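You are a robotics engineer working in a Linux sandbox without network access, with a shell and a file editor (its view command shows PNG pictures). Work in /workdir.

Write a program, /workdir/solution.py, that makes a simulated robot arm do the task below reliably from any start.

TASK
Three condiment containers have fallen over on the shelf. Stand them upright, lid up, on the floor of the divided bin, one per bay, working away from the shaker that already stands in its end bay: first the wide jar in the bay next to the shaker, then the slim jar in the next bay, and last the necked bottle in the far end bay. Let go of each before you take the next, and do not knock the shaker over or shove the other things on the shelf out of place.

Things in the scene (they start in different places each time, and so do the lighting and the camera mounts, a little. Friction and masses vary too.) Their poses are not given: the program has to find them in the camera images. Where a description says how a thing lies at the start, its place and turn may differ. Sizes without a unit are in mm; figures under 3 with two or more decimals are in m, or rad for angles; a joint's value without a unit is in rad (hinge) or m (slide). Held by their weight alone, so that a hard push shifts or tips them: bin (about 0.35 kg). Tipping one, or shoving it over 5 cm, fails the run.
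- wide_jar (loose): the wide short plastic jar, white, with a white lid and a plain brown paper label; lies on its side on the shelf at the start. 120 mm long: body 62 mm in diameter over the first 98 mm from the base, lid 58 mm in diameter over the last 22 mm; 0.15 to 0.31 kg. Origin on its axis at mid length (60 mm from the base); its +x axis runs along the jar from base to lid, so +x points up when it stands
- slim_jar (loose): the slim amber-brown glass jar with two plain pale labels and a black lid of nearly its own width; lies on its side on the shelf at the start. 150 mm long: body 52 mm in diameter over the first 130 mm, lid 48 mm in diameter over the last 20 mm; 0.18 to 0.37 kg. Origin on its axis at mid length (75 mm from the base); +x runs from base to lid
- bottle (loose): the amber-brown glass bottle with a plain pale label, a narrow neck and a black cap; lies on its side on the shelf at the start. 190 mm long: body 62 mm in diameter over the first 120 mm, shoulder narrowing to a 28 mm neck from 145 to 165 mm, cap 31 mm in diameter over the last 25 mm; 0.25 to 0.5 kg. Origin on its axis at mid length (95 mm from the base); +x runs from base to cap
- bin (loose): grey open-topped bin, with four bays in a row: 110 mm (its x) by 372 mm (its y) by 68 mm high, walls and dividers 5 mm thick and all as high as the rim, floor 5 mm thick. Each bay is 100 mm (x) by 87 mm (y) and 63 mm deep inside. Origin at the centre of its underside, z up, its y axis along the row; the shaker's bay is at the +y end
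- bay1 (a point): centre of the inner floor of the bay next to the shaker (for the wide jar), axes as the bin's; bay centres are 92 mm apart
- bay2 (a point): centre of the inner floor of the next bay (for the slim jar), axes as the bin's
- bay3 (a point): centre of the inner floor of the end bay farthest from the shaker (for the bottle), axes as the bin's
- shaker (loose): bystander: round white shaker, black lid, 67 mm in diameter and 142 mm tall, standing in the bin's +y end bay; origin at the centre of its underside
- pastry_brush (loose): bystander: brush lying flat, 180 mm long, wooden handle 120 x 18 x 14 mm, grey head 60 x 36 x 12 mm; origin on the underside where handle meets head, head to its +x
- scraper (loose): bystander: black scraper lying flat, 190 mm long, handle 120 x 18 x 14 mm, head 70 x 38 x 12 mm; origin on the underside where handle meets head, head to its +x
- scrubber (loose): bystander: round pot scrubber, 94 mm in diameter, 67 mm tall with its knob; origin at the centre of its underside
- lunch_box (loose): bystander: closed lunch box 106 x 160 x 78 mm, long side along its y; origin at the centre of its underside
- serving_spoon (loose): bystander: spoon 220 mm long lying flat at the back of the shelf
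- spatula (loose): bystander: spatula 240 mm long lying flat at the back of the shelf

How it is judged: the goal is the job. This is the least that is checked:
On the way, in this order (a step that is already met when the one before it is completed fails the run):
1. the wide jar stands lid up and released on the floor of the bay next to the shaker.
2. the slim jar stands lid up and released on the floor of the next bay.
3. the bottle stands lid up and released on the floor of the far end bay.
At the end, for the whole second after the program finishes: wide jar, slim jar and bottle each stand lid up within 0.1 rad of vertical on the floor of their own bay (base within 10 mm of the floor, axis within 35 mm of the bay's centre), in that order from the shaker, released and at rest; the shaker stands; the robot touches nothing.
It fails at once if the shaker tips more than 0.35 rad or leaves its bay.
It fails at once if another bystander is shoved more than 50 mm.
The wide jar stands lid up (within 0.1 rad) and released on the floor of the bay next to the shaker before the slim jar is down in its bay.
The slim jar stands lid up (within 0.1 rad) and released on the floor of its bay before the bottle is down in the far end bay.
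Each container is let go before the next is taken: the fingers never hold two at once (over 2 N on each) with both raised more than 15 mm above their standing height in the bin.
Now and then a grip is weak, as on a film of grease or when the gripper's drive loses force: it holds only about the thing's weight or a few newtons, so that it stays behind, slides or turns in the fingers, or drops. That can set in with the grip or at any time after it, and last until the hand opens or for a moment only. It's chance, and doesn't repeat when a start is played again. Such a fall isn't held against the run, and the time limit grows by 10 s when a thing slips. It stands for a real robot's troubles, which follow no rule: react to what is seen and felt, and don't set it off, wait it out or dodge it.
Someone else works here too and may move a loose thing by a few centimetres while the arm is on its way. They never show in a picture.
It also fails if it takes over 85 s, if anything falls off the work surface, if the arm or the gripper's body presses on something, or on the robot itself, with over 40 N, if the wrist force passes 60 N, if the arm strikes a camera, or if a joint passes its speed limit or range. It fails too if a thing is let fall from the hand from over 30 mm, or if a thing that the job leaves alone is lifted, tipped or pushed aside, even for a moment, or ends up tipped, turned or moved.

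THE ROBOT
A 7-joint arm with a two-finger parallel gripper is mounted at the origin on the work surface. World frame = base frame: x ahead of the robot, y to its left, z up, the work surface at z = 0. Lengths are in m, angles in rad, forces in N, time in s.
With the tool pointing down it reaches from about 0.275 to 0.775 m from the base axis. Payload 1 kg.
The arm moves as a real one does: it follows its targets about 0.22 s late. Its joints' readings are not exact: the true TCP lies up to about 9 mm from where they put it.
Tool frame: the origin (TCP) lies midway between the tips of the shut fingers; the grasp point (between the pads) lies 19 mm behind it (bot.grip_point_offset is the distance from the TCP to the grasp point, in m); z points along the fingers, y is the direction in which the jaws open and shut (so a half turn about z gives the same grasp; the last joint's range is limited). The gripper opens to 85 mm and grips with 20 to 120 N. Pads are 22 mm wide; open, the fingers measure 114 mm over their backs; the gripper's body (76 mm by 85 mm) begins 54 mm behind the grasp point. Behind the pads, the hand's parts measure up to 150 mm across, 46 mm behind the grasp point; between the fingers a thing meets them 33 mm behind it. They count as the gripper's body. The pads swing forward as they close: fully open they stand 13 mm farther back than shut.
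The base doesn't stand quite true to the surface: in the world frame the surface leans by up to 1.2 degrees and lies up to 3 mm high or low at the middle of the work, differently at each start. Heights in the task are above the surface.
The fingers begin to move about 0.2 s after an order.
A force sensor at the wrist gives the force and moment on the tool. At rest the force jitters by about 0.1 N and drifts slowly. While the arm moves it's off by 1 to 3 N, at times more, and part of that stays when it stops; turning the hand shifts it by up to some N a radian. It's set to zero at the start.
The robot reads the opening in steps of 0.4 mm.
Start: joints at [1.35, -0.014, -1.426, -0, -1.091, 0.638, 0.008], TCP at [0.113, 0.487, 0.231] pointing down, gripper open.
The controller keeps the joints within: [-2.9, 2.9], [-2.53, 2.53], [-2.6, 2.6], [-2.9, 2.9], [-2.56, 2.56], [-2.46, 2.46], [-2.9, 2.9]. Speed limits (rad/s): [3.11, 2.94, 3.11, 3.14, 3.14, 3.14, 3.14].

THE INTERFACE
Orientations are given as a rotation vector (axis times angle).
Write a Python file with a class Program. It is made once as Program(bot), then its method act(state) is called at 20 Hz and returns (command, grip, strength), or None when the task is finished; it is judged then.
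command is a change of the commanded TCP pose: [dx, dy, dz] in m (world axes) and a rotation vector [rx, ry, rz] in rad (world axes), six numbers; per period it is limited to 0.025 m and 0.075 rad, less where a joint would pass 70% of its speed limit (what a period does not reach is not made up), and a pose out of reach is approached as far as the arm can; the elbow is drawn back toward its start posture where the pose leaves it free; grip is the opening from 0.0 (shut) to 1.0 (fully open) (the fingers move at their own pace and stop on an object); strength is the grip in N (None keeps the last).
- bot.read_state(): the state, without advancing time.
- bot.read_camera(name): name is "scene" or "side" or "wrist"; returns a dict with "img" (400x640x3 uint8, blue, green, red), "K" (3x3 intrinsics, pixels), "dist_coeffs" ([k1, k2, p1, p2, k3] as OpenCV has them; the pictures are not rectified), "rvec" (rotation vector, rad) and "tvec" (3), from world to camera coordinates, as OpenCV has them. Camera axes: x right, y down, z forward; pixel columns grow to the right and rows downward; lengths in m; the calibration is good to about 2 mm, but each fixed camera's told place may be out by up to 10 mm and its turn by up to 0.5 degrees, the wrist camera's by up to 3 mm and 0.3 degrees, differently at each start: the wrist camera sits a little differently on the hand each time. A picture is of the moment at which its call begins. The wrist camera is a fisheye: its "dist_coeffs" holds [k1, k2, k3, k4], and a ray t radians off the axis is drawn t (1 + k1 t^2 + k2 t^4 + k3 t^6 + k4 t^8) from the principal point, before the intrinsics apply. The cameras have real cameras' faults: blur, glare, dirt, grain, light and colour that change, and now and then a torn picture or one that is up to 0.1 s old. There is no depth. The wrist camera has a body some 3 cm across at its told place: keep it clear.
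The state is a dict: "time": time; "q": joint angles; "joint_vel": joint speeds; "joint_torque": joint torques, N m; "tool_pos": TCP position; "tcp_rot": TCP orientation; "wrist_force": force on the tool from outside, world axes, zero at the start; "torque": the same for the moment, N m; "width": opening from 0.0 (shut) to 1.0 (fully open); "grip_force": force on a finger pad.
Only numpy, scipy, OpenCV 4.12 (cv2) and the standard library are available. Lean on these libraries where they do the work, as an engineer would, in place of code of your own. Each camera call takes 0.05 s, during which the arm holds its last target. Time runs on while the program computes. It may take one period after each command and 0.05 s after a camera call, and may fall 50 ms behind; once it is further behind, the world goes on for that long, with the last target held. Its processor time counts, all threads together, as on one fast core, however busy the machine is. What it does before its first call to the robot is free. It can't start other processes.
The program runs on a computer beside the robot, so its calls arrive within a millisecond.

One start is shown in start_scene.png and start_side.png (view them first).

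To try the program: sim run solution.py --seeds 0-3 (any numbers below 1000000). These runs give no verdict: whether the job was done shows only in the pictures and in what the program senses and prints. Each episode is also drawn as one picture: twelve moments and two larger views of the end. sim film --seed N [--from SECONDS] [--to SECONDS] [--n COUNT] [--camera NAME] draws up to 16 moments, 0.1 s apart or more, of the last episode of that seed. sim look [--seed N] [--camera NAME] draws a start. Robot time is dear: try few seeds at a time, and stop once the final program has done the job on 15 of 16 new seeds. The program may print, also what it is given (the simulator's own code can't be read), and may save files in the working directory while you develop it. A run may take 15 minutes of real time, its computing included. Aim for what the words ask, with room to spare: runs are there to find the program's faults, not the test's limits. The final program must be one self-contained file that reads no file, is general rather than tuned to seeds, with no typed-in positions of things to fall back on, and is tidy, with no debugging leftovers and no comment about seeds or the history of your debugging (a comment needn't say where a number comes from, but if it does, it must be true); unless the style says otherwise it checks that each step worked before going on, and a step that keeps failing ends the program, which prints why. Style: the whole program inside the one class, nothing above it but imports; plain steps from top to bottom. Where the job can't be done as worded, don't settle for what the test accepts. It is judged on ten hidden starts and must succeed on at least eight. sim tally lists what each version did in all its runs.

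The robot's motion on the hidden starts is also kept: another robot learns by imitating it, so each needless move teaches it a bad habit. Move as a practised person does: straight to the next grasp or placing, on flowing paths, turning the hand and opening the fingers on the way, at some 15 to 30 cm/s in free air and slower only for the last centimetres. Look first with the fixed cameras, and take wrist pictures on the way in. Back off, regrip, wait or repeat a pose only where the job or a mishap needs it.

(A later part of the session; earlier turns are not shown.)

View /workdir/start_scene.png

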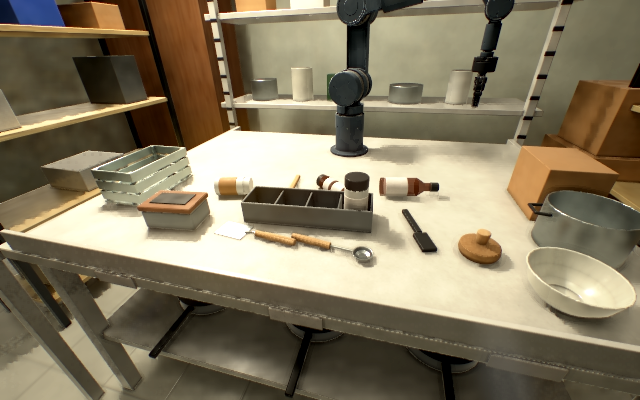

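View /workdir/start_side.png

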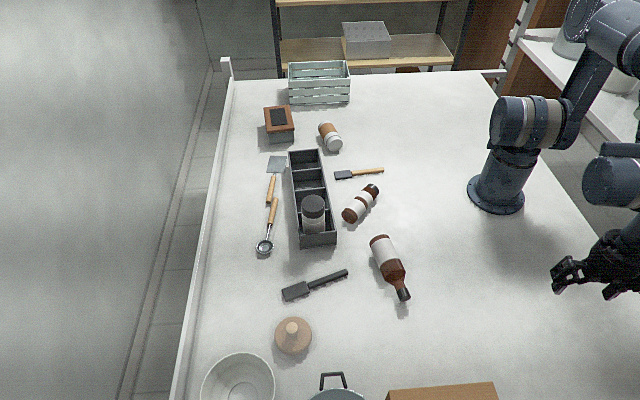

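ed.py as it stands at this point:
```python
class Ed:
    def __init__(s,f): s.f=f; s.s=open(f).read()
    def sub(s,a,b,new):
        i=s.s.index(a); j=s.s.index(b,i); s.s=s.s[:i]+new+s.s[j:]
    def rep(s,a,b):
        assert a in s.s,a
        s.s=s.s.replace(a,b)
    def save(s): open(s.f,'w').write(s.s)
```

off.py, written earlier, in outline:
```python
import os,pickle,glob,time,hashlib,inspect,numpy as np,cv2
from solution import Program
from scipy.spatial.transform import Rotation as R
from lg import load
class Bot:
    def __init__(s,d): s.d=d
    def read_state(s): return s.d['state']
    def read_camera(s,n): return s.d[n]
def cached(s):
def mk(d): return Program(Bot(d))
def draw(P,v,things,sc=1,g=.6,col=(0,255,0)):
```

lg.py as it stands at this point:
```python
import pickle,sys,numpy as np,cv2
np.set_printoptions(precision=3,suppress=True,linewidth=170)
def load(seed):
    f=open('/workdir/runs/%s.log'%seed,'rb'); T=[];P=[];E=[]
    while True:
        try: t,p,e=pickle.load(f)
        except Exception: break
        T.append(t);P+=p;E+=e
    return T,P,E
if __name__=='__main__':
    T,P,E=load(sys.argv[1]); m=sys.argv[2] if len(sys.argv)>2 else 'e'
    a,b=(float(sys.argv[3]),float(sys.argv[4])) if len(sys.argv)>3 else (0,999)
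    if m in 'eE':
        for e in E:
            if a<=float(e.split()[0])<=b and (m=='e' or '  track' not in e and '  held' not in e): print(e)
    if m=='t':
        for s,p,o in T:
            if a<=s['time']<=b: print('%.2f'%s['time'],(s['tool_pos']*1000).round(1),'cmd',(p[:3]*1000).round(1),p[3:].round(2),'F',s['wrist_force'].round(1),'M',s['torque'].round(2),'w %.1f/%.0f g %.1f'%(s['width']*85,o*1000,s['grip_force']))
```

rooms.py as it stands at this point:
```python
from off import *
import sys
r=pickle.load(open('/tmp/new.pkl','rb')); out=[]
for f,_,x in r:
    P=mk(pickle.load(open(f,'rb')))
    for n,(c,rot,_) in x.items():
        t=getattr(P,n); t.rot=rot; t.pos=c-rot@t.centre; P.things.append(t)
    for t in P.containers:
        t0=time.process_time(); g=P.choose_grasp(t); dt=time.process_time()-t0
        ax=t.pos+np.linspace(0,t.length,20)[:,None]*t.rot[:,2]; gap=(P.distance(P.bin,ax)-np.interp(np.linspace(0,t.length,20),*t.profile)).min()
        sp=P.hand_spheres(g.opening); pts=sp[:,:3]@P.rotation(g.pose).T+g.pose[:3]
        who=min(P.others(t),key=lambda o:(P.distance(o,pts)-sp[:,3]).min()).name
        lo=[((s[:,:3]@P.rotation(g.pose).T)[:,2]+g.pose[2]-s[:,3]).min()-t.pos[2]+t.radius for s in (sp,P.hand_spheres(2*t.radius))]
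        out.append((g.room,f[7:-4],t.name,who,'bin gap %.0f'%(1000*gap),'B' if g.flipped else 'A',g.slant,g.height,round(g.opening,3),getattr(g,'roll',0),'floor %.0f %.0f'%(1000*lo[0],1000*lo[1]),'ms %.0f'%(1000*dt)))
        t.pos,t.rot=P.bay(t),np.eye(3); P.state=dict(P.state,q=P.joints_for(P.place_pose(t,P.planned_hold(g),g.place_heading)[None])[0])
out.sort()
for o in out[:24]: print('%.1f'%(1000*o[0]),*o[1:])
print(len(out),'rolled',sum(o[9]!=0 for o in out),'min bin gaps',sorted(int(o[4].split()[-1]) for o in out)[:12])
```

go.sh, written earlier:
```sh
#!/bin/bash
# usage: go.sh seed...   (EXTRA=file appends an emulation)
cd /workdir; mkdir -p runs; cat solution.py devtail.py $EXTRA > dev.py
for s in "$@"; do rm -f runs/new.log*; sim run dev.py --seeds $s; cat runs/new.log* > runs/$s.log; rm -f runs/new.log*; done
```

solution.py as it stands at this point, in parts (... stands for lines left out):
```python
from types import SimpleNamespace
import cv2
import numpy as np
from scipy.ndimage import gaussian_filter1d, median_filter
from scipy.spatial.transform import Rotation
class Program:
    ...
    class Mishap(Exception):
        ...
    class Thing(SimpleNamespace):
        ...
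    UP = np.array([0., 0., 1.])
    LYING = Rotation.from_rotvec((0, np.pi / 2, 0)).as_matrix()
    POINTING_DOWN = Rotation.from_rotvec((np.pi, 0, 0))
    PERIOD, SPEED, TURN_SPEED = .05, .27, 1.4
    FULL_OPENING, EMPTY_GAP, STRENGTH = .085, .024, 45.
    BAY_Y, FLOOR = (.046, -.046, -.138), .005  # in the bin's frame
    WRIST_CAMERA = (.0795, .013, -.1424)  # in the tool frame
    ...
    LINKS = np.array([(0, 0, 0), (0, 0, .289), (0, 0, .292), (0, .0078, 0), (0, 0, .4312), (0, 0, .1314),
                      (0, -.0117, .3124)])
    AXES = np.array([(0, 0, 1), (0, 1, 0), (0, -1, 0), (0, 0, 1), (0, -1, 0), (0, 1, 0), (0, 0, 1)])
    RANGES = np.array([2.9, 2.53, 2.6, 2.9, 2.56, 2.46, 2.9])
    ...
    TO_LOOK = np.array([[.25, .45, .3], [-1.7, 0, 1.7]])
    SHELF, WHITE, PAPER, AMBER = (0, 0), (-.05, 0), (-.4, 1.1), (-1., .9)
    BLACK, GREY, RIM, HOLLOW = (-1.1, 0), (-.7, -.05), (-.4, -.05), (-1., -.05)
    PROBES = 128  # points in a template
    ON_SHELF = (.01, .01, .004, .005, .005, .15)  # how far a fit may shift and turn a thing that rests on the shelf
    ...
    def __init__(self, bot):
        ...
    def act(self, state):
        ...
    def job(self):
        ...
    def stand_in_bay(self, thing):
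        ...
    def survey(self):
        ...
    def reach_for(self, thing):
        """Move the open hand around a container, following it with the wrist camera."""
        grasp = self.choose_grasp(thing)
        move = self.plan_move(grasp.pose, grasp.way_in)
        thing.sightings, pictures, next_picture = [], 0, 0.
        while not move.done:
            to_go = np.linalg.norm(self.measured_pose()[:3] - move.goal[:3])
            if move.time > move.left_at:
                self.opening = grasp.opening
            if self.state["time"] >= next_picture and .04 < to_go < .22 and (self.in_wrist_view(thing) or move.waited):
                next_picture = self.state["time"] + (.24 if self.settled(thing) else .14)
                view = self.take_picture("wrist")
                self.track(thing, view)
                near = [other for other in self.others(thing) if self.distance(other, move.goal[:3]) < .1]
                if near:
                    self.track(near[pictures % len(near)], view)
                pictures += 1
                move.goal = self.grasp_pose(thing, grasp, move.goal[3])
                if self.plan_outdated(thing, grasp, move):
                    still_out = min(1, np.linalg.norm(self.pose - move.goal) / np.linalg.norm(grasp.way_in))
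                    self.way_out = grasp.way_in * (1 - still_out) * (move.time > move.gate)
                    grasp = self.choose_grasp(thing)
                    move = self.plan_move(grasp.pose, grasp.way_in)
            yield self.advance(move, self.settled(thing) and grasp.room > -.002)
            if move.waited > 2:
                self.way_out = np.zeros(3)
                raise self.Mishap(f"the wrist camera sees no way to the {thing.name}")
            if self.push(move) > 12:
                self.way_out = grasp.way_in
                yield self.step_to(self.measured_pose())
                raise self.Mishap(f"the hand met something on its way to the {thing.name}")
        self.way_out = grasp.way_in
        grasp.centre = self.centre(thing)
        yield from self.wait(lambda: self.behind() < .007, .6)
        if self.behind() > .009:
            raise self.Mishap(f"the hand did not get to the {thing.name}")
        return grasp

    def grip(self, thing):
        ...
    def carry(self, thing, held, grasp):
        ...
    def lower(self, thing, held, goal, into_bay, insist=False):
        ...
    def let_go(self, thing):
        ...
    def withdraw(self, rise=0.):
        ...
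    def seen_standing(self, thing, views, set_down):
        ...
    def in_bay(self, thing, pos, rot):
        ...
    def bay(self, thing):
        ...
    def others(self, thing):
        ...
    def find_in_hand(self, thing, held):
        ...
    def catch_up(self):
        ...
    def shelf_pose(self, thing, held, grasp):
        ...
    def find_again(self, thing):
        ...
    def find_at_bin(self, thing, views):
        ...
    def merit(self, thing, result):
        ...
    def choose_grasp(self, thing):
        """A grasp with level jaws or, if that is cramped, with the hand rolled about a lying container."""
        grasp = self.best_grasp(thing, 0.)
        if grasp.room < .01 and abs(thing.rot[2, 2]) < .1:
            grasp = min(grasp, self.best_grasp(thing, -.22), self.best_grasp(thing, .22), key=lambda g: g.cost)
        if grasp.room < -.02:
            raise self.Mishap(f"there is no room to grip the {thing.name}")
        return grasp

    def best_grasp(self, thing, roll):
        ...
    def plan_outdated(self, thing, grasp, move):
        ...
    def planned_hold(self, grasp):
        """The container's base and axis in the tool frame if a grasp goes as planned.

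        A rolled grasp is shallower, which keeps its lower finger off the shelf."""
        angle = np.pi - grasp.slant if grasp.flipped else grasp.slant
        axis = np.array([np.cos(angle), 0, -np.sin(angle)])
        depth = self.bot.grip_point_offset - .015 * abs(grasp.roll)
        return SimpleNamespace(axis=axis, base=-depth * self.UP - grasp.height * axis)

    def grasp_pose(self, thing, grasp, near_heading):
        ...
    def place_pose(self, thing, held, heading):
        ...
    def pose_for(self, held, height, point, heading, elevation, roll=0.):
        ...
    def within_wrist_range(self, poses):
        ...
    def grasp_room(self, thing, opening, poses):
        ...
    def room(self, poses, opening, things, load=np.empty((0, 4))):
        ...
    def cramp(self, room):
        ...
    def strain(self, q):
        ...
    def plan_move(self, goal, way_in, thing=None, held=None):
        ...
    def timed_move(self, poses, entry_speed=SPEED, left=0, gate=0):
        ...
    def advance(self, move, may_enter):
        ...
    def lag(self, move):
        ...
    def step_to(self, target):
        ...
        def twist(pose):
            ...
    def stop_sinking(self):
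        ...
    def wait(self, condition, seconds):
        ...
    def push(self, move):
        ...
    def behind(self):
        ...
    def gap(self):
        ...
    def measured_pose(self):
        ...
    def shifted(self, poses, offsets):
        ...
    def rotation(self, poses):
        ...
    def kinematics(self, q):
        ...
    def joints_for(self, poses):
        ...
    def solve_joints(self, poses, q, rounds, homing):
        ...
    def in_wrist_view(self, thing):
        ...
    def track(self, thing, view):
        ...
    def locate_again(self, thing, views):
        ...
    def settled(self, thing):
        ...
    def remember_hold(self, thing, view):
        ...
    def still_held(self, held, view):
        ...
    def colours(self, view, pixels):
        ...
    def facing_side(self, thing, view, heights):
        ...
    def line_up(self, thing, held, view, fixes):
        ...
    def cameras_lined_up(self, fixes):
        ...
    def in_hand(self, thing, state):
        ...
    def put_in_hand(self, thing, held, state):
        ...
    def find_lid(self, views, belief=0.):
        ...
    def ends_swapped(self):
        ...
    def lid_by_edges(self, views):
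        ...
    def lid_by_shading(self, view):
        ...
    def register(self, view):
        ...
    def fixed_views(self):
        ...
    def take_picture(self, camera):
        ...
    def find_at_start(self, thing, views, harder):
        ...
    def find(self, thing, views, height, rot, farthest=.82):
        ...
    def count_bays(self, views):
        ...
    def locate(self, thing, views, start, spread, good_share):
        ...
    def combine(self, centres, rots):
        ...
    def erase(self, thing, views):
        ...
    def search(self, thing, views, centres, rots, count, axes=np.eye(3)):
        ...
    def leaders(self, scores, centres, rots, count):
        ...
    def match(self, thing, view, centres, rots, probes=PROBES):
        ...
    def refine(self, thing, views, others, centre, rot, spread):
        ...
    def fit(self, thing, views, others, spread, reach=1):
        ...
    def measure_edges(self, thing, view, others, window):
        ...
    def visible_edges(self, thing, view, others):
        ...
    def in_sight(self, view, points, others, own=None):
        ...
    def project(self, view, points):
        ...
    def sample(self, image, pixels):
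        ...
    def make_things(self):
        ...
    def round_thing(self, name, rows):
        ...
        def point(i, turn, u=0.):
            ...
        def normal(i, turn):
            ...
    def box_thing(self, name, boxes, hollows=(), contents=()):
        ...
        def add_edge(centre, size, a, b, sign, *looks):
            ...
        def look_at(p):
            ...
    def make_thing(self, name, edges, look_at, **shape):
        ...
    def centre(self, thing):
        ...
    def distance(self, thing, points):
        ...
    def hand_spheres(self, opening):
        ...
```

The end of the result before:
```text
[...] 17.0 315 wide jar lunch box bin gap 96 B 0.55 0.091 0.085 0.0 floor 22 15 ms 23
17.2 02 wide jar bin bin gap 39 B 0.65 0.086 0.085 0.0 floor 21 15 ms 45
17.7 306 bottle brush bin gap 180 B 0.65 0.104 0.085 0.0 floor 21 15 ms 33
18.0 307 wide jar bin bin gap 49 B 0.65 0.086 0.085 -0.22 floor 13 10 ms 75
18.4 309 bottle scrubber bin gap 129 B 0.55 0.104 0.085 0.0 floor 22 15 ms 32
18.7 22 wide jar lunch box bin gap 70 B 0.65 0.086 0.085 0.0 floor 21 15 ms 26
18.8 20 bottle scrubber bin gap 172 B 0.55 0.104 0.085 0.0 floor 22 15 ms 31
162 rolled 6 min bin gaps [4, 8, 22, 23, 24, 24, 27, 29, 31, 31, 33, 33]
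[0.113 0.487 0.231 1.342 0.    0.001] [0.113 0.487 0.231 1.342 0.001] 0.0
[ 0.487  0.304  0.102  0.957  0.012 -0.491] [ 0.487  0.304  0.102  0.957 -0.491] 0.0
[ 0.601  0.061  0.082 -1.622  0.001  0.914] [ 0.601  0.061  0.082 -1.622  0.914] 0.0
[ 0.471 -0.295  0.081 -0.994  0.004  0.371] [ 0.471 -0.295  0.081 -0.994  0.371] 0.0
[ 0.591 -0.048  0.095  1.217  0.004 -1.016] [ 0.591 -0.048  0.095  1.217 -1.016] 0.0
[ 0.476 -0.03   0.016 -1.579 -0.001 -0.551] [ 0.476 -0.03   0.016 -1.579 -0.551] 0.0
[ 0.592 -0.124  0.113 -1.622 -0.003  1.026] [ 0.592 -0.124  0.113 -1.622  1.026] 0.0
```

```bash
cd /workdir && export OMP_NUM_THREADS=1 OPENBLAS_NUM_THREADS=1 && python - <<'E'
from ed import Ed
e=Ed('solution.py')
e.rep("""        thing.sightings, pictures, next_picture = [], 0, 0.
""","""        thing.sightings, pictures, next_picture = [], 0, 0.
        loose = [other for other in self.things if other not in self.containers[:self.containers.index(thing) + 1]]
""")
e.rep("near = [other for other in self.others(thing) if self.distance(other, move.goal[:3]) < .1]","near = [other for other in loose if self.distance(other, move.goal[:3]) < .1]")
e.rep("yield self.advance(move, self.settled(thing) and grasp.room > -.002)","yield self.advance(move, self.settled(thing) and grasp.room > (-.002 if move.waited < 1 else -.008))")
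e.save()
E
cat > tight.py <<'E'
from off import *
T,pics,E=load('402'); P=mk({'state':T[0][0]})
p=[p for p in pics if p['state']['time']>23.2][0]
for nm in ('bottle','slim','wide'):
  for gap in (40,35,30,25,20,15):
    replay(P,p); t=getattr(P,nm); b=P.bottle; rot=b.rot.copy(); pos=b.pos.copy()
    if t is not b: P.things.remove(b)
    t.rot=P.bin.rot@R.from_rotvec((0,0,np.pi/2)).as_matrix()@P.LYING; t.pos=P.bin.pos*(1,1,0)+P.bin.rot@(-.055-t.radius-gap/1000,-.13,t.radius+.003); P.shelf_level=.003
    g=P.choose_grasp(t); print(nm,gap,'room %.1f'%(1000*g.room),g.roll,g.opening,g.slant,g.flipped)
E
python tight.py; ./go.sh 402 304; for s in 402 304; do python lg.py $s E | cut -c1-200; done
```

```text
bottle 40 room 13.7 0.22 0.085 0.45 True
bottle 35 room 10.9 0.22 0.085 0.45 True
bottle 30 room 7.3 0.22 0.085 0.45 True
bottle 25 room 5.2 0.22 0.078 0.45 True
bottle 20 room 0.1 0.22 0.078 0.55 True
bottle 15 room -4.9 0.22 0.078 0.55 True
slim 40 room 7.7 0.22 0.068 0.55 True
slim 35 room 3.1 0.22 0.08 0.45 True
slim 30 room 1.4 0.22 0.08 0.45 True
slim 25 room -0.6 0.22 0.08 0.45 True
slim 20 room -3.4 0.22 0.068 0.45 True
slim 15 room -5.5 0.22 0.068 0.45 True
wide 40 room 5.6 0.22 0.085 0.75 True
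wide 35 room 1.6 0.22 0.085 0.75 True
wide 30 room -1.0 0.22 0.085 0.75 True
wide 25 room -1.2 0.22 0.085 0.75 True
wide 20 room -3.1 0.22 0.085 0.75 True
wide 15 room -5.1 0.22 0.078 0.75 True
seed 402: ran (31.53 s, 1.08 s of it while the program computed)
  peaks (forces smoothed over 0.04 s; joint_speed as a share of its limit): {'wrist_N': 24.51, 'joint_speed': 0.56}; upsets: ['wide_jar was moved 20 mm at 2.3 s']
  printed:
    All three stand in their bays.
seed 402 drawn, picture: /workdir/pics/film_113_402.png
1 run
seed 304: ran (28.97 s, 1.12 s of it while the program computed)
  peaks (forces smoothed over 0.04 s; joint_speed as a share of its limit): {'wrist_N': 20.22, 'joint_speed': 0.54}
  printed:
    All three stand in their bays.
seed 304 drawn, picture: /workdir/pics/film_114_304.png
1 run
0.00 GRASP wide jar B 0.65 0.086 open 0.085 room 0.03 [ 0.489  0.318  0.013  1.239  0.    -0.65 ] place -1.622 cpu 0.044
0.00 MOVE [ 0.489  0.318  0.013  1.239  0.    -0.65 ] T 3.05 gate 1.933 top 0.231 cpu 0.02
4.28 CLOSE
4.68 GRIPPED 0.06 48.039 [68.5 -0.  32.3] [-0.793  0.    -0.61 ]
4.68 MOVE [ 0.593  0.068  0.074 -1.622  0.     0.915] T 4.85 gate 3.112 top 0.249 cpu 0.036
10.28 OPEN [ 0.599  0.064  0.082 -1.62   0.     0.915] [ 0.599  0.063  0.083 -1.622  0.     0.915]
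10.58 STAND wide jar off [-1.9  0.3  0.9] [-0.004 -0.007  1.   ] shift [ 5. -3.  5.  1.  0. -2.]
10.58 GRASP slim jar A 0.55 0.1 open 0.08 room 0.013 [ 0.455 -0.337  0.014 -1.264  0.     0.55 ] place 1.221 cpu 0.032
10.58 MOVE [ 0.455 -0.337  0.014 -1.264  0.     0.55 ] T 3.15 gate 2.042 top 0.124 cpu 0.02
13.78 CLOSE
14.23 GRIPPED 0.05 45.927 [-85.5   0.   32.2] [ 0.853 -0.    -0.523]
14.23 MOVE [ 0.599 -0.029  0.093  1.221  0.    -1.021] T 4.35 gate 2.651 top 0.193 cpu 0.036
19.08 OPEN [ 5.990e-01 -3.300e-02  9.300e-02  1.222e+00 -1.000e-03 -1.028e+00] [ 0.598 -0.035  0.094  1.221  0.    -1.021]
19.38 STAND slim jar off [-2.4  1.9  3.8] [-0.014 -0.057  0.998] shift [  5. -10.  -4.  -3.  -6. -11.]
19.38 GRASP bottle B 0.55 0.104 open 0.085 room 0.013 [ 0.472 -0.043  0.009 -1.578  0.22  -0.55 ] place -1.623 cpu 0.096
19.38 MOVE [ 0.472 -0.043  0.009 -1.578  0.22  -0.55 ] T 3.8 gate 2.676 top 0.145 cpu 0.024
24.13 CLOSE
24.53 GRIPPED 0.06 48.478 [90.2 -0.  39.6] [-0.856  0.    -0.517]
24.53 MOVE [ 0.598 -0.128  0.106 -1.623  0.     1.028] T 3.5 gate 1.774 top 0.205 cpu 0.028
28.53 OPEN [ 5.900e-01 -1.260e-01  1.080e-01 -1.620e+00  1.000e-03  1.028e+00] [ 0.59  -0.127  0.108 -1.623  0.     1.028]
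28.83 STAND bottle off [0.8 1.8 0.7] [-0.008 -0.014  1.   ] shift [  6. -12.  -4.  -3.  -3.  -4.]
30.13 STAND wide jar off [-0.9  1.5  1.3] [-0.012  0.     1.   ] shift [  6. -12.  -4.  -3.  -3.  -4.]
30.13 STAND slim jar off [-3.  -0.1  3.5] [-0.011  0.003  1.   ] shift [  6. -12.  -4.  -3.  -3.  -4.]
30.13 STAND bottle off [1.8 3.7 1.1] [-0.021 -0.014  1.   ] shift [  6. -12.  -4.  -3.  -3.  -4.]
0.00 GRASP wide jar A 0.55 0.091 open 0.085 room 0.032 [0.494 0.273 0.015 0.708 0.    0.55 ] place 1.3 cpu 0.044
0.00 MOVE [0.494 0.273 0.015 0.708 0.    0.55 ] T 3.2 gate 2.049 top 0.231 cpu 0.028
4.47 CLOSE
4.87 GRIPPED 0.06 47.236 [-78.2  -0.   29.7] [ 0.852 -0.    -0.523]
4.87 MOVE [ 0.611  0.086  0.092  1.3    0.    -1.021] T 3.85 gate 2.159 top 0.263 cpu 0.036
9.12 OPEN [ 6.120e-01  8.300e-02  8.800e-02  1.299e+00  1.000e-03 -1.024e+00] [ 0.612  0.083  0.088  1.3    0.    -1.021]
9.42 STAND wide jar off [ 0.2 -0.6  0.5] [-0.006 -0.019  1.   ] shift [ 5.  5. -8. -7.  2. -9.]
9.42 GRASP slim jar B 0.55 0.1 open 0.08 room 0.019 [ 0.473 -0.364  0.004 -0.508  0.    -0.55 ] place -1.549 cpu 0.06
9.42 MOVE [ 0.473 -0.364  0.004 -0.508  0.    -0.55 ] T 3.25 gate 2.129 top 0.121 cpu 0.044
12.87 CLOSE
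13.32 GRIPPED 0.05 47.369 [85.4 -0.  38.3] [-0.858 -0.    -0.514]
13.32 MOVE [ 0.61  -0.013  0.095 -1.549  0.     1.031] T 3.8 gate 2.103 top 0.207 cpu 0.04
17.57 OPEN [ 0.61  -0.008  0.094 -1.547  0.     1.031] [ 0.611 -0.009  0.094 -1.549  0.     1.031]
17.87 STAND slim jar off [-1.9 -0.7  1.4] [ 0.025 -0.034  0.999] shift [  4.   8. -13.  -7.   6. -14.]
17.87 GRASP bottle B 0.45 0.104 open 0.085 room 0.013 [ 0.488 -0.038  0.008 -1.542  0.22  -0.45 ] place -1.545 cpu 0.14
17.87 MOVE [ 0.488 -0.038  0.008 -1.542  0.22  -0.45 ] T 2.9 gate 1.778 top 0.168 cpu 0.032
21.07 CLOSE
21.47 GRIPPED 0.06 47.097 [94.9 -0.  29.7] [-0.901 -0.    -0.434]
21.47 MOVE [ 0.621 -0.105  0.106 -1.545  0.     1.122] T 3.5 gate 1.776 top 0.204 cpu 0.028
25.97 OPEN [ 6.170e-01 -9.900e-02  1.000e-01 -1.544e+00  1.000e-03  1.122e+00] [ 0.617 -0.1    0.101 -1.545  0.     1.122]
26.27 STAND bottle off [-1.   0.9 -3.6] [ 0.026 -0.007  1.   ] shift [  4.   8. -10.  -4.   7.  -8.]
27.57 STAND wide jar off [ 1.9 -2.9  0.3] [-0.004  0.009  1.   ] shift [  4.   8. -10.  -4.   7.  -8.]
27.57 STAND slim jar off [-2.7  0.4 -0.6] [ 0.01  -0.005  1.   ] shift [  4.   8. -10.  -4.   7.  -8.]
27.57 STAND bottle off [-2.3  0.4 -3.9] [0.024 0.004 1.   ] shift [  4.   8. -10.  -4.   7.  -8.]
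```

```bash
cd /workdir && export OMP_NUM_THREADS=1 OPENBLAS_NUM_THREADS=1 && python lg.py 402 t 23.3 25.0 | cut -c1-170 | awk 'NR%2==0'; python lg.py 304 t 20.3 22.0 | cut -c1-170| awk 'NR%2==0'; python - <<'E'
from ed import Ed
e=Ed('solution.py')
e.rep("""        if grasp.room < .01 and abs(thing.rot[2, 2]) < .1:
            grasp = min(grasp, self.best_grasp(thing, -.22), self.best_grasp(thing, .22), key=lambda g: g.cost)
""","""        for roll in (.2, -.2, .35, -.35):
            if grasp.room < .01 and abs(thing.rot[2, 2]) < .1:
                grasp = min(grasp, self.best_grasp(thing, roll), key=lambda g: g.cost)
""")
e.save()
E
sed -i "s/g.slant,g.flipped)/g.slant,g.flipped,[round(1000*(((s[:,:3]@P.rotation(g.pose).T)[:,2]+g.pose[2]-s[:,3]).min()-.003)) for s in (P.hand_spheres(g.opening),P.hand_spheres(2*t.radius))])/" tight.py; python tight.py; python rooms.py | head -12
```

```bash
cd /workdir && sim film --seed 402 --from 22.6 --to 26 --n 12 --camera side
```

```text
23.38 [473.3 -10.5  61.2] cmd [476.1 -24.4  35.9] [-1.58  0.22 -0.55] F [3.  0.2 0.5] M [ 0.35  0.18 -0.11] w 84.9/85 g 0.0
23.53 [474.2 -18.5  45.8] cmd [477.5 -29.1  29.5] [-1.58  0.22 -0.55] F [ 2.9  1.  -0.1] M [ 0.33  0.17 -0.1 ] w 84.9/85 g 0.0
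23.63 [475.6 -22.7  39.4] cmd [478.2 -31.5  25.8] [-1.58  0.22 -0.55] F [3.3 0.5 0.2] M [ 0.33  0.18 -0.08] w 84.9/85 g 0.0
23.73 [477.  -26.1  34.1] cmd [478.9 -33.6  22.6] [-1.58  0.22 -0.55] F [ 2.9  0.8 -0.3] M [ 0.31  0.18 -0.11] w 84.9/85 g 0.0
23.83 [477.9 -29.2  29.6] cmd [479.5 -35.2  20.1] [-1.58  0.22 -0.55] F [ 2.8  0.7 -0.5] M [ 0.32  0.18 -0.09] w 84.9/85 g 0.0
23.93 [478.6 -31.6  25.8] cmd [479.9 -36.3  18.4] [-1.58  0.22 -0.55] F [3.  0.7 0.1] M [ 0.33  0.16 -0.09] w 84.9/85 g 0.0
24.03 [479.1 -33.5  22.8] cmd [480.  -36.7  17.6] [-1.58  0.22 -0.55] F [3.8 0.6 0.5] M [ 0.32  0.16 -0.1 ] w 84.9/85 g 0.0
24.13 [479.6 -34.9  20.6] cmd [480.1 -36.8  17.5] [-1.58  0.22 -0.55] F [ 3.2  0.9 -0.4] M [ 0.32  0.17 -0.09] w 84.9/0 g 0.0
24.33 [480.1 -36.1  18.7] cmd [480.1 -36.8  17.5] [-1.58  0.22 -0.55] F [2.8 0.8 0.1] M [ 0.32  0.17 -0.08] w 84.9/0 g 0.0
24.43 [480.2 -36.3  18.5] cmd [480.1 -36.8  17.5] [-1.58  0.22 -0.55] F [3.  1.2 0. ] M [ 0.33  0.18 -0.11] w 72.8/0 g 0.0
24.53 [480.4 -36.4  18.6] cmd [480.1 -36.8  18.1] [-1.58  0.22 -0.55] F [ 0.  -3.6 10. ] M [-0.88  0.39 -0.52] w 59.6/0 g 48.5
24.68 [480.6 -36.6  18.6] cmd [480.  -36.8  22.1] [-1.58  0.22 -0.55] F [2.7 1.1 3.8] M [ 0.05  0.1  -0.13] w 59.6/0 g 47.9
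24.78 [480.6 -36.6  18.6] cmd [479.6 -37.1  33.7] [-1.58  0.22 -0.54] F [2.7 1.3 3.5] M [ 0.05  0.09 -0.11] w 59.6/0 g 47.9
24.88 [480.1 -37.   19.3] cmd [476.9 -38.9  52.5] [-1.58  0.22 -0.51] F [ 4.   1.2 -5. ] M [ 0.88  0.25 -0.04] w 59.6/0 g 49.2
24.98 [477.4 -37.9  25.3] cmd [471.8 -44.   74.6] [-1.58  0.2  -0.42] F [ 4.3  1.8 -6.2] M [ 0.94  0.31 -0.09] w 59.6/0 g 49.2
20.37 [487.3 -20.6  59.9] cmd [491.7 -31.6  33.8] [-1.55  0.22 -0.46] F [2.4 5.5 0. ] M [0.33 0.13 0.05] w 84.9/85 g 0.0
20.52 [490.  -27.4  44.6] cmd [493.6 -35.3  26.1] [-1.55  0.22 -0.46] F [ 2.8  4.7 -1.8] M [0.31 0.13 0.06] w 84.9/85 g 0.0
20.62 [491.6 -30.5  37.5] cmd [494.6 -37.2  22.2] [-1.55  0.22 -0.46] F [ 2.6  4.7 -1.4] M [0.33 0.13 0.07] w 84.9/85 g 0.0
20.72 [493.1 -33.1  31.5] cmd [495.3 -38.8  19. ] [-1.55  0.22 -0.46] F [ 2.4  4.6 -1.3] M [0.32 0.11 0.05] w 84.9/85 g 0.0
20.82 [494.1 -35.4  26.4] cmd [495.9 -40.   16.5] [-1.55  0.22 -0.46] F [ 2.5  4.7 -0.2] M [0.33 0.12 0.06] w 84.9/85 g 0.0
20.92 [495.  -37.3  22.4] cmd [496.3 -40.8  15. ] [-1.55  0.22 -0.46] F [ 3.1  4.7 -1.7] M [0.33 0.11 0.07] w 84.9/85 g 0.0
21.02 [495.6 -38.7  19.4] cmd [496.4 -41.   14.4] [-1.55  0.22 -0.46] F [ 3.   4.  -0.8] M [0.33 0.1  0.07] w 84.9/85 g 0.0
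21.12 [496.1 -39.7  17.3] cmd [496.4 -41.   14.4] [-1.55  0.22 -0.46] F [ 3.   4.4 -1.8] M [0.32 0.12 0.06] w 84.9/0 g 0.0
21.32 [496.5 -40.4  15.6] cmd [496.4 -41.   14.4] [-1.55  0.22 -0.46] F [ 3.4  4.9 -0.8] M [0.32 0.11 0.06] w 79.6/0 g 0.0
21.42 [496.6 -40.5  15.4] cmd [496.4 -41.   14.4] [-1.55  0.22 -0.46] F [1.7 7.1 1.2] M [ 0.55  0.68 -0.18] w 66.0/0 g 2.3
21.57 [497.1 -40.8  15.7] cmd [496.4 -41.   16.3] [-1.55  0.22 -0.46] F [2.6 6.  4.2] M [0.12 0.   0.07] w 59.6/0 g 47.2
21.67 [497.1 -40.9  15.7] cmd [496.3 -41.1  23.8] [-1.55  0.22 -0.46] F [2.7 5.8 4.5] M [ 0.1  -0.01  0.06] w 59.6/0 g 47.2
21.77 [497.1 -40.9  15.7] cmd [495.1 -41.6  39.4] [-1.55  0.22 -0.45] F [3.5 5.5 4. ] M [ 0.06 -0.04  0.06] w 59.6/0 g 47.2
21.87 [495.6 -41.7  18. ] cmd [491.  -43.9  60.6] [-1.55  0.21 -0.39] F [ 3.   4.6 -6.2] M [0.77 0.22 0.11] w 59.6/0 g 49.0
bottle 40 room 11.9 0.2 0.085 0.45 True [14, 9]
bottle 35 room 14.4 0.35 0.085 0.55 True [8, 6]
bottle 30 room 9.4 0.35 0.085 0.55 True [8, 6]
bottle 25 room 6.9 0.35 0.078 0.55 True [7, 6]
bottle 20 room 1.9 0.35 0.078 0.55 True [7, 6]
bottle 15 room -2.9 0.35 0.078 0.45 True [8, 7]
slim 40 room 14.4 0.35 0.08 0.55 True [2, 1]
slim 35 room 11.2 0.35 0.08 0.55 True [2, 1]
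slim 30 room 10.2 0.35 0.068 0.45 True [2, 1]
slim 25 room 5.8 0.35 0.068 0.45 True [2, 1]
slim 20 room 0.7 0.35 0.068 0.55 True [2, 1]
slim 15 room -4.3 0.35 0.068 0.55 True [2, 1]
wide 40 room 16.1 0.35 0.085 0.75 True [7, 6]
wide 35 room 12.6 0.35 0.085 0.75 True [7, 6]
wide 30 room 8.9 0.35 0.085 0.75 True [7, 6]
wide 25 room 6.2 0.35 0.078 0.75 True [6, 6]
wide 20 room 1.5 0.35 0.078 0.75 True [6, 6]
wide 15 room -3.5 0.35 0.078 0.75 True [6, 6]
9.5 316 wide jar lunch box bin gap 132 B 0.45 0.091 0.085 0.2 floor 15 11 ms 119
11.5 28 wide jar bin bin gap 58 B 0.65 0.086 0.085 0.0 floor 21 15 ms 28
12.0 301 bottle bin bin gap 40 B 0.55 0.111 0.085 0.0 floor 22 15 ms 51
12.4 14 bottle bin bin gap 47 B 0.65 0.095 0.085 0.0 floor 21 15 ms 42
13.2 302 slim jar bottle bin gap 135 B 0.55 0.1 0.08 0.0 floor 15 9 ms 36
13.3 304 bottle bin bin gap 42 B 0.55 0.104 0.085 0.2 floor 15 11 ms 74
13.4 402 bottle bin bin gap 33 B 0.55 0.104 0.085 0.2 floor 15 11 ms 84
13.4 316 bottle scrubber bin gap 147 B 0.55 0.104 0.085 0.0 floor 22 15 ms 32
14.2 301 slim jar scrubber bin gap 133 B 0.55 0.09 0.08 0.0 floor 15 9 ms 47
14.4 11 bottle scrubber bin gap 199 A 0.65 0.104 0.085 0.0 floor 22 16 ms 52
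14.5 402 slim jar lunch box bin gap 100 A 0.55 0.1 0.08 0.0 floor 15 9 ms 34
14.9 26 slim jar scrubber bin gap 64 B 0.55 0.1 0.08 0.0 floor 15 9 ms 30
```

```text
picture: /workdir/pics/part_8_402.png
```

View /workdir/pics/part_8_402.png

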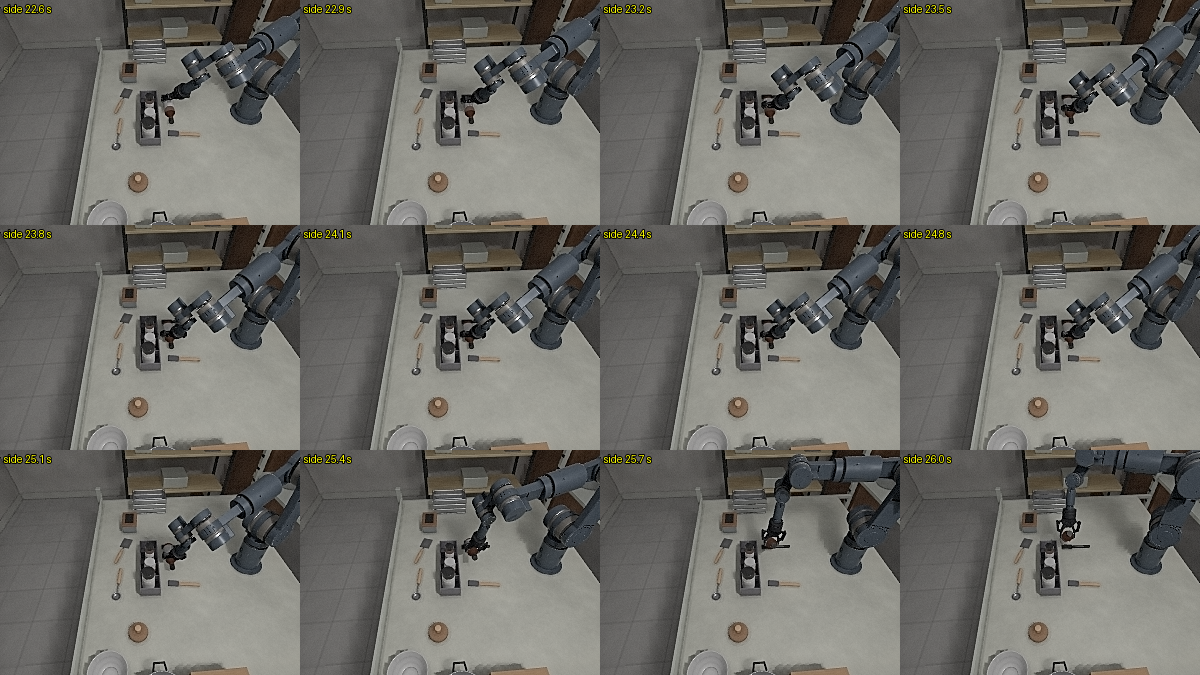

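```bash
cd /workdir && export OMP_NUM_THREADS=1 OPENBLAS_NUM_THREADS=1 && sed -i 's/grip_point_offset - .015 \* abs(grasp.roll)/grip_point_offset - .02 * abs(grasp.roll)/' solution.py && cat > emu9.py <<'E'

Logged = Program
class Program(Logged):
    def best_grasp(s,t,roll):
        return min((Logged.best_grasp(s,t,r) for r in (.35,-.35)),key=lambda g:g.cost)
E
EXTRA=emu9.py ./go.sh 307; python lg.py 307 E | cut -c1-200; python - <<'E'
from lg import *
T,P,E=load('307')
for e in E:
    if 'CLOSE' in e:
        t=float(e.split()[0]); print([ (round(s['time'],2),s['wrist_force'].round(0).tolist(),round(s['width']*85)) for s,_,_ in T if t-.2<s['time']<t+.9][::2])
E
```

```text
seed 307: stopped at 18.02 s: the force at the wrist passed 60 N (18.02 s, 0.72 s of it while the program computed)
  peaks (forces smoothed over 0.04 s; joint_speed as a share of its limit): {'wrist_N': 60.82, 'joint_speed': 0.52}
seed 307 drawn, picture: /workdir/pics/film_115_307.png
1 run
0.00 GRASP wide jar B 0.45 0.086 open 0.085 room 0.022 [ 0.511 -0.059  0.02   1.711 -0.35  -0.45 ] place -2.085 cpu 0.052
0.00 MOVE [ 0.511 -0.059  0.02   1.711 -0.35  -0.45 ] T 4.05 gate 2.906 top 0.231 cpu 0.02
5.12 CLOSE
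5.53 GRIPPED 0.059 47.711 [78.5  0.  26.7] [-0.901  0.    -0.434]
5.53 MOVE [ 0.634  0.098  0.081 -2.085  0.     1.122] T 5.3 gate 3.572 top 0.2 cpu 0.04
11.97 OPEN [ 0.633  0.085  0.088 -2.086 -0.005  1.125] [ 0.634  0.084  0.089 -2.085  0.     1.122]
12.28 STAND wide jar off [-1.9  2.3  1.9] [ 0.005 -0.011  1.   ] shift [-3. -7.  6. 14. -4.  4.]
12.28 GRASP slim jar B 0.55 0.1 open 0.08 room 0.016 [ 0.429  0.255  0.019  2.027  0.35  -0.551] place -1.482 cpu 0.108
12.28 MOVE [ 0.429  0.255  0.019  2.027  0.35  -0.551] T 5.05 gate 3.904 top 0.163 cpu 0.02
17.62 CLOSE
[(4.92, [0.0, 1.0, 2.0], 85), (5.03, [-0.0, 1.0, 1.0], 85), (5.12, [-0.0, 1.0, 1.0], 85), (5.33, [-1.0, 2.0, 1.0], 85), (5.42, [-0.0, 1.0, 2.0], 73), (5.53, [-3.0, 4.0, 21.0], 59), (5.67, [-2.0, 0.0, 10.0], 59), (5.78, [-1.0, -1.0, 11.0], 59), (5.88, [-1.0, 2.0, -1.0], 59), (5.97, [0.0, 2.0, -2.0], 59)]
[(17.43, [-3.0, 0.0, 3.0], 80), (17.52, [-4.0, 1.0, 3.0], 80), (17.62, [-4.0, 1.0, 3.0], 80), (17.82, [-2.0, -1.0, 7.0], 80), (17.93, [29.0, -14.0, 52.0], 68)]
```

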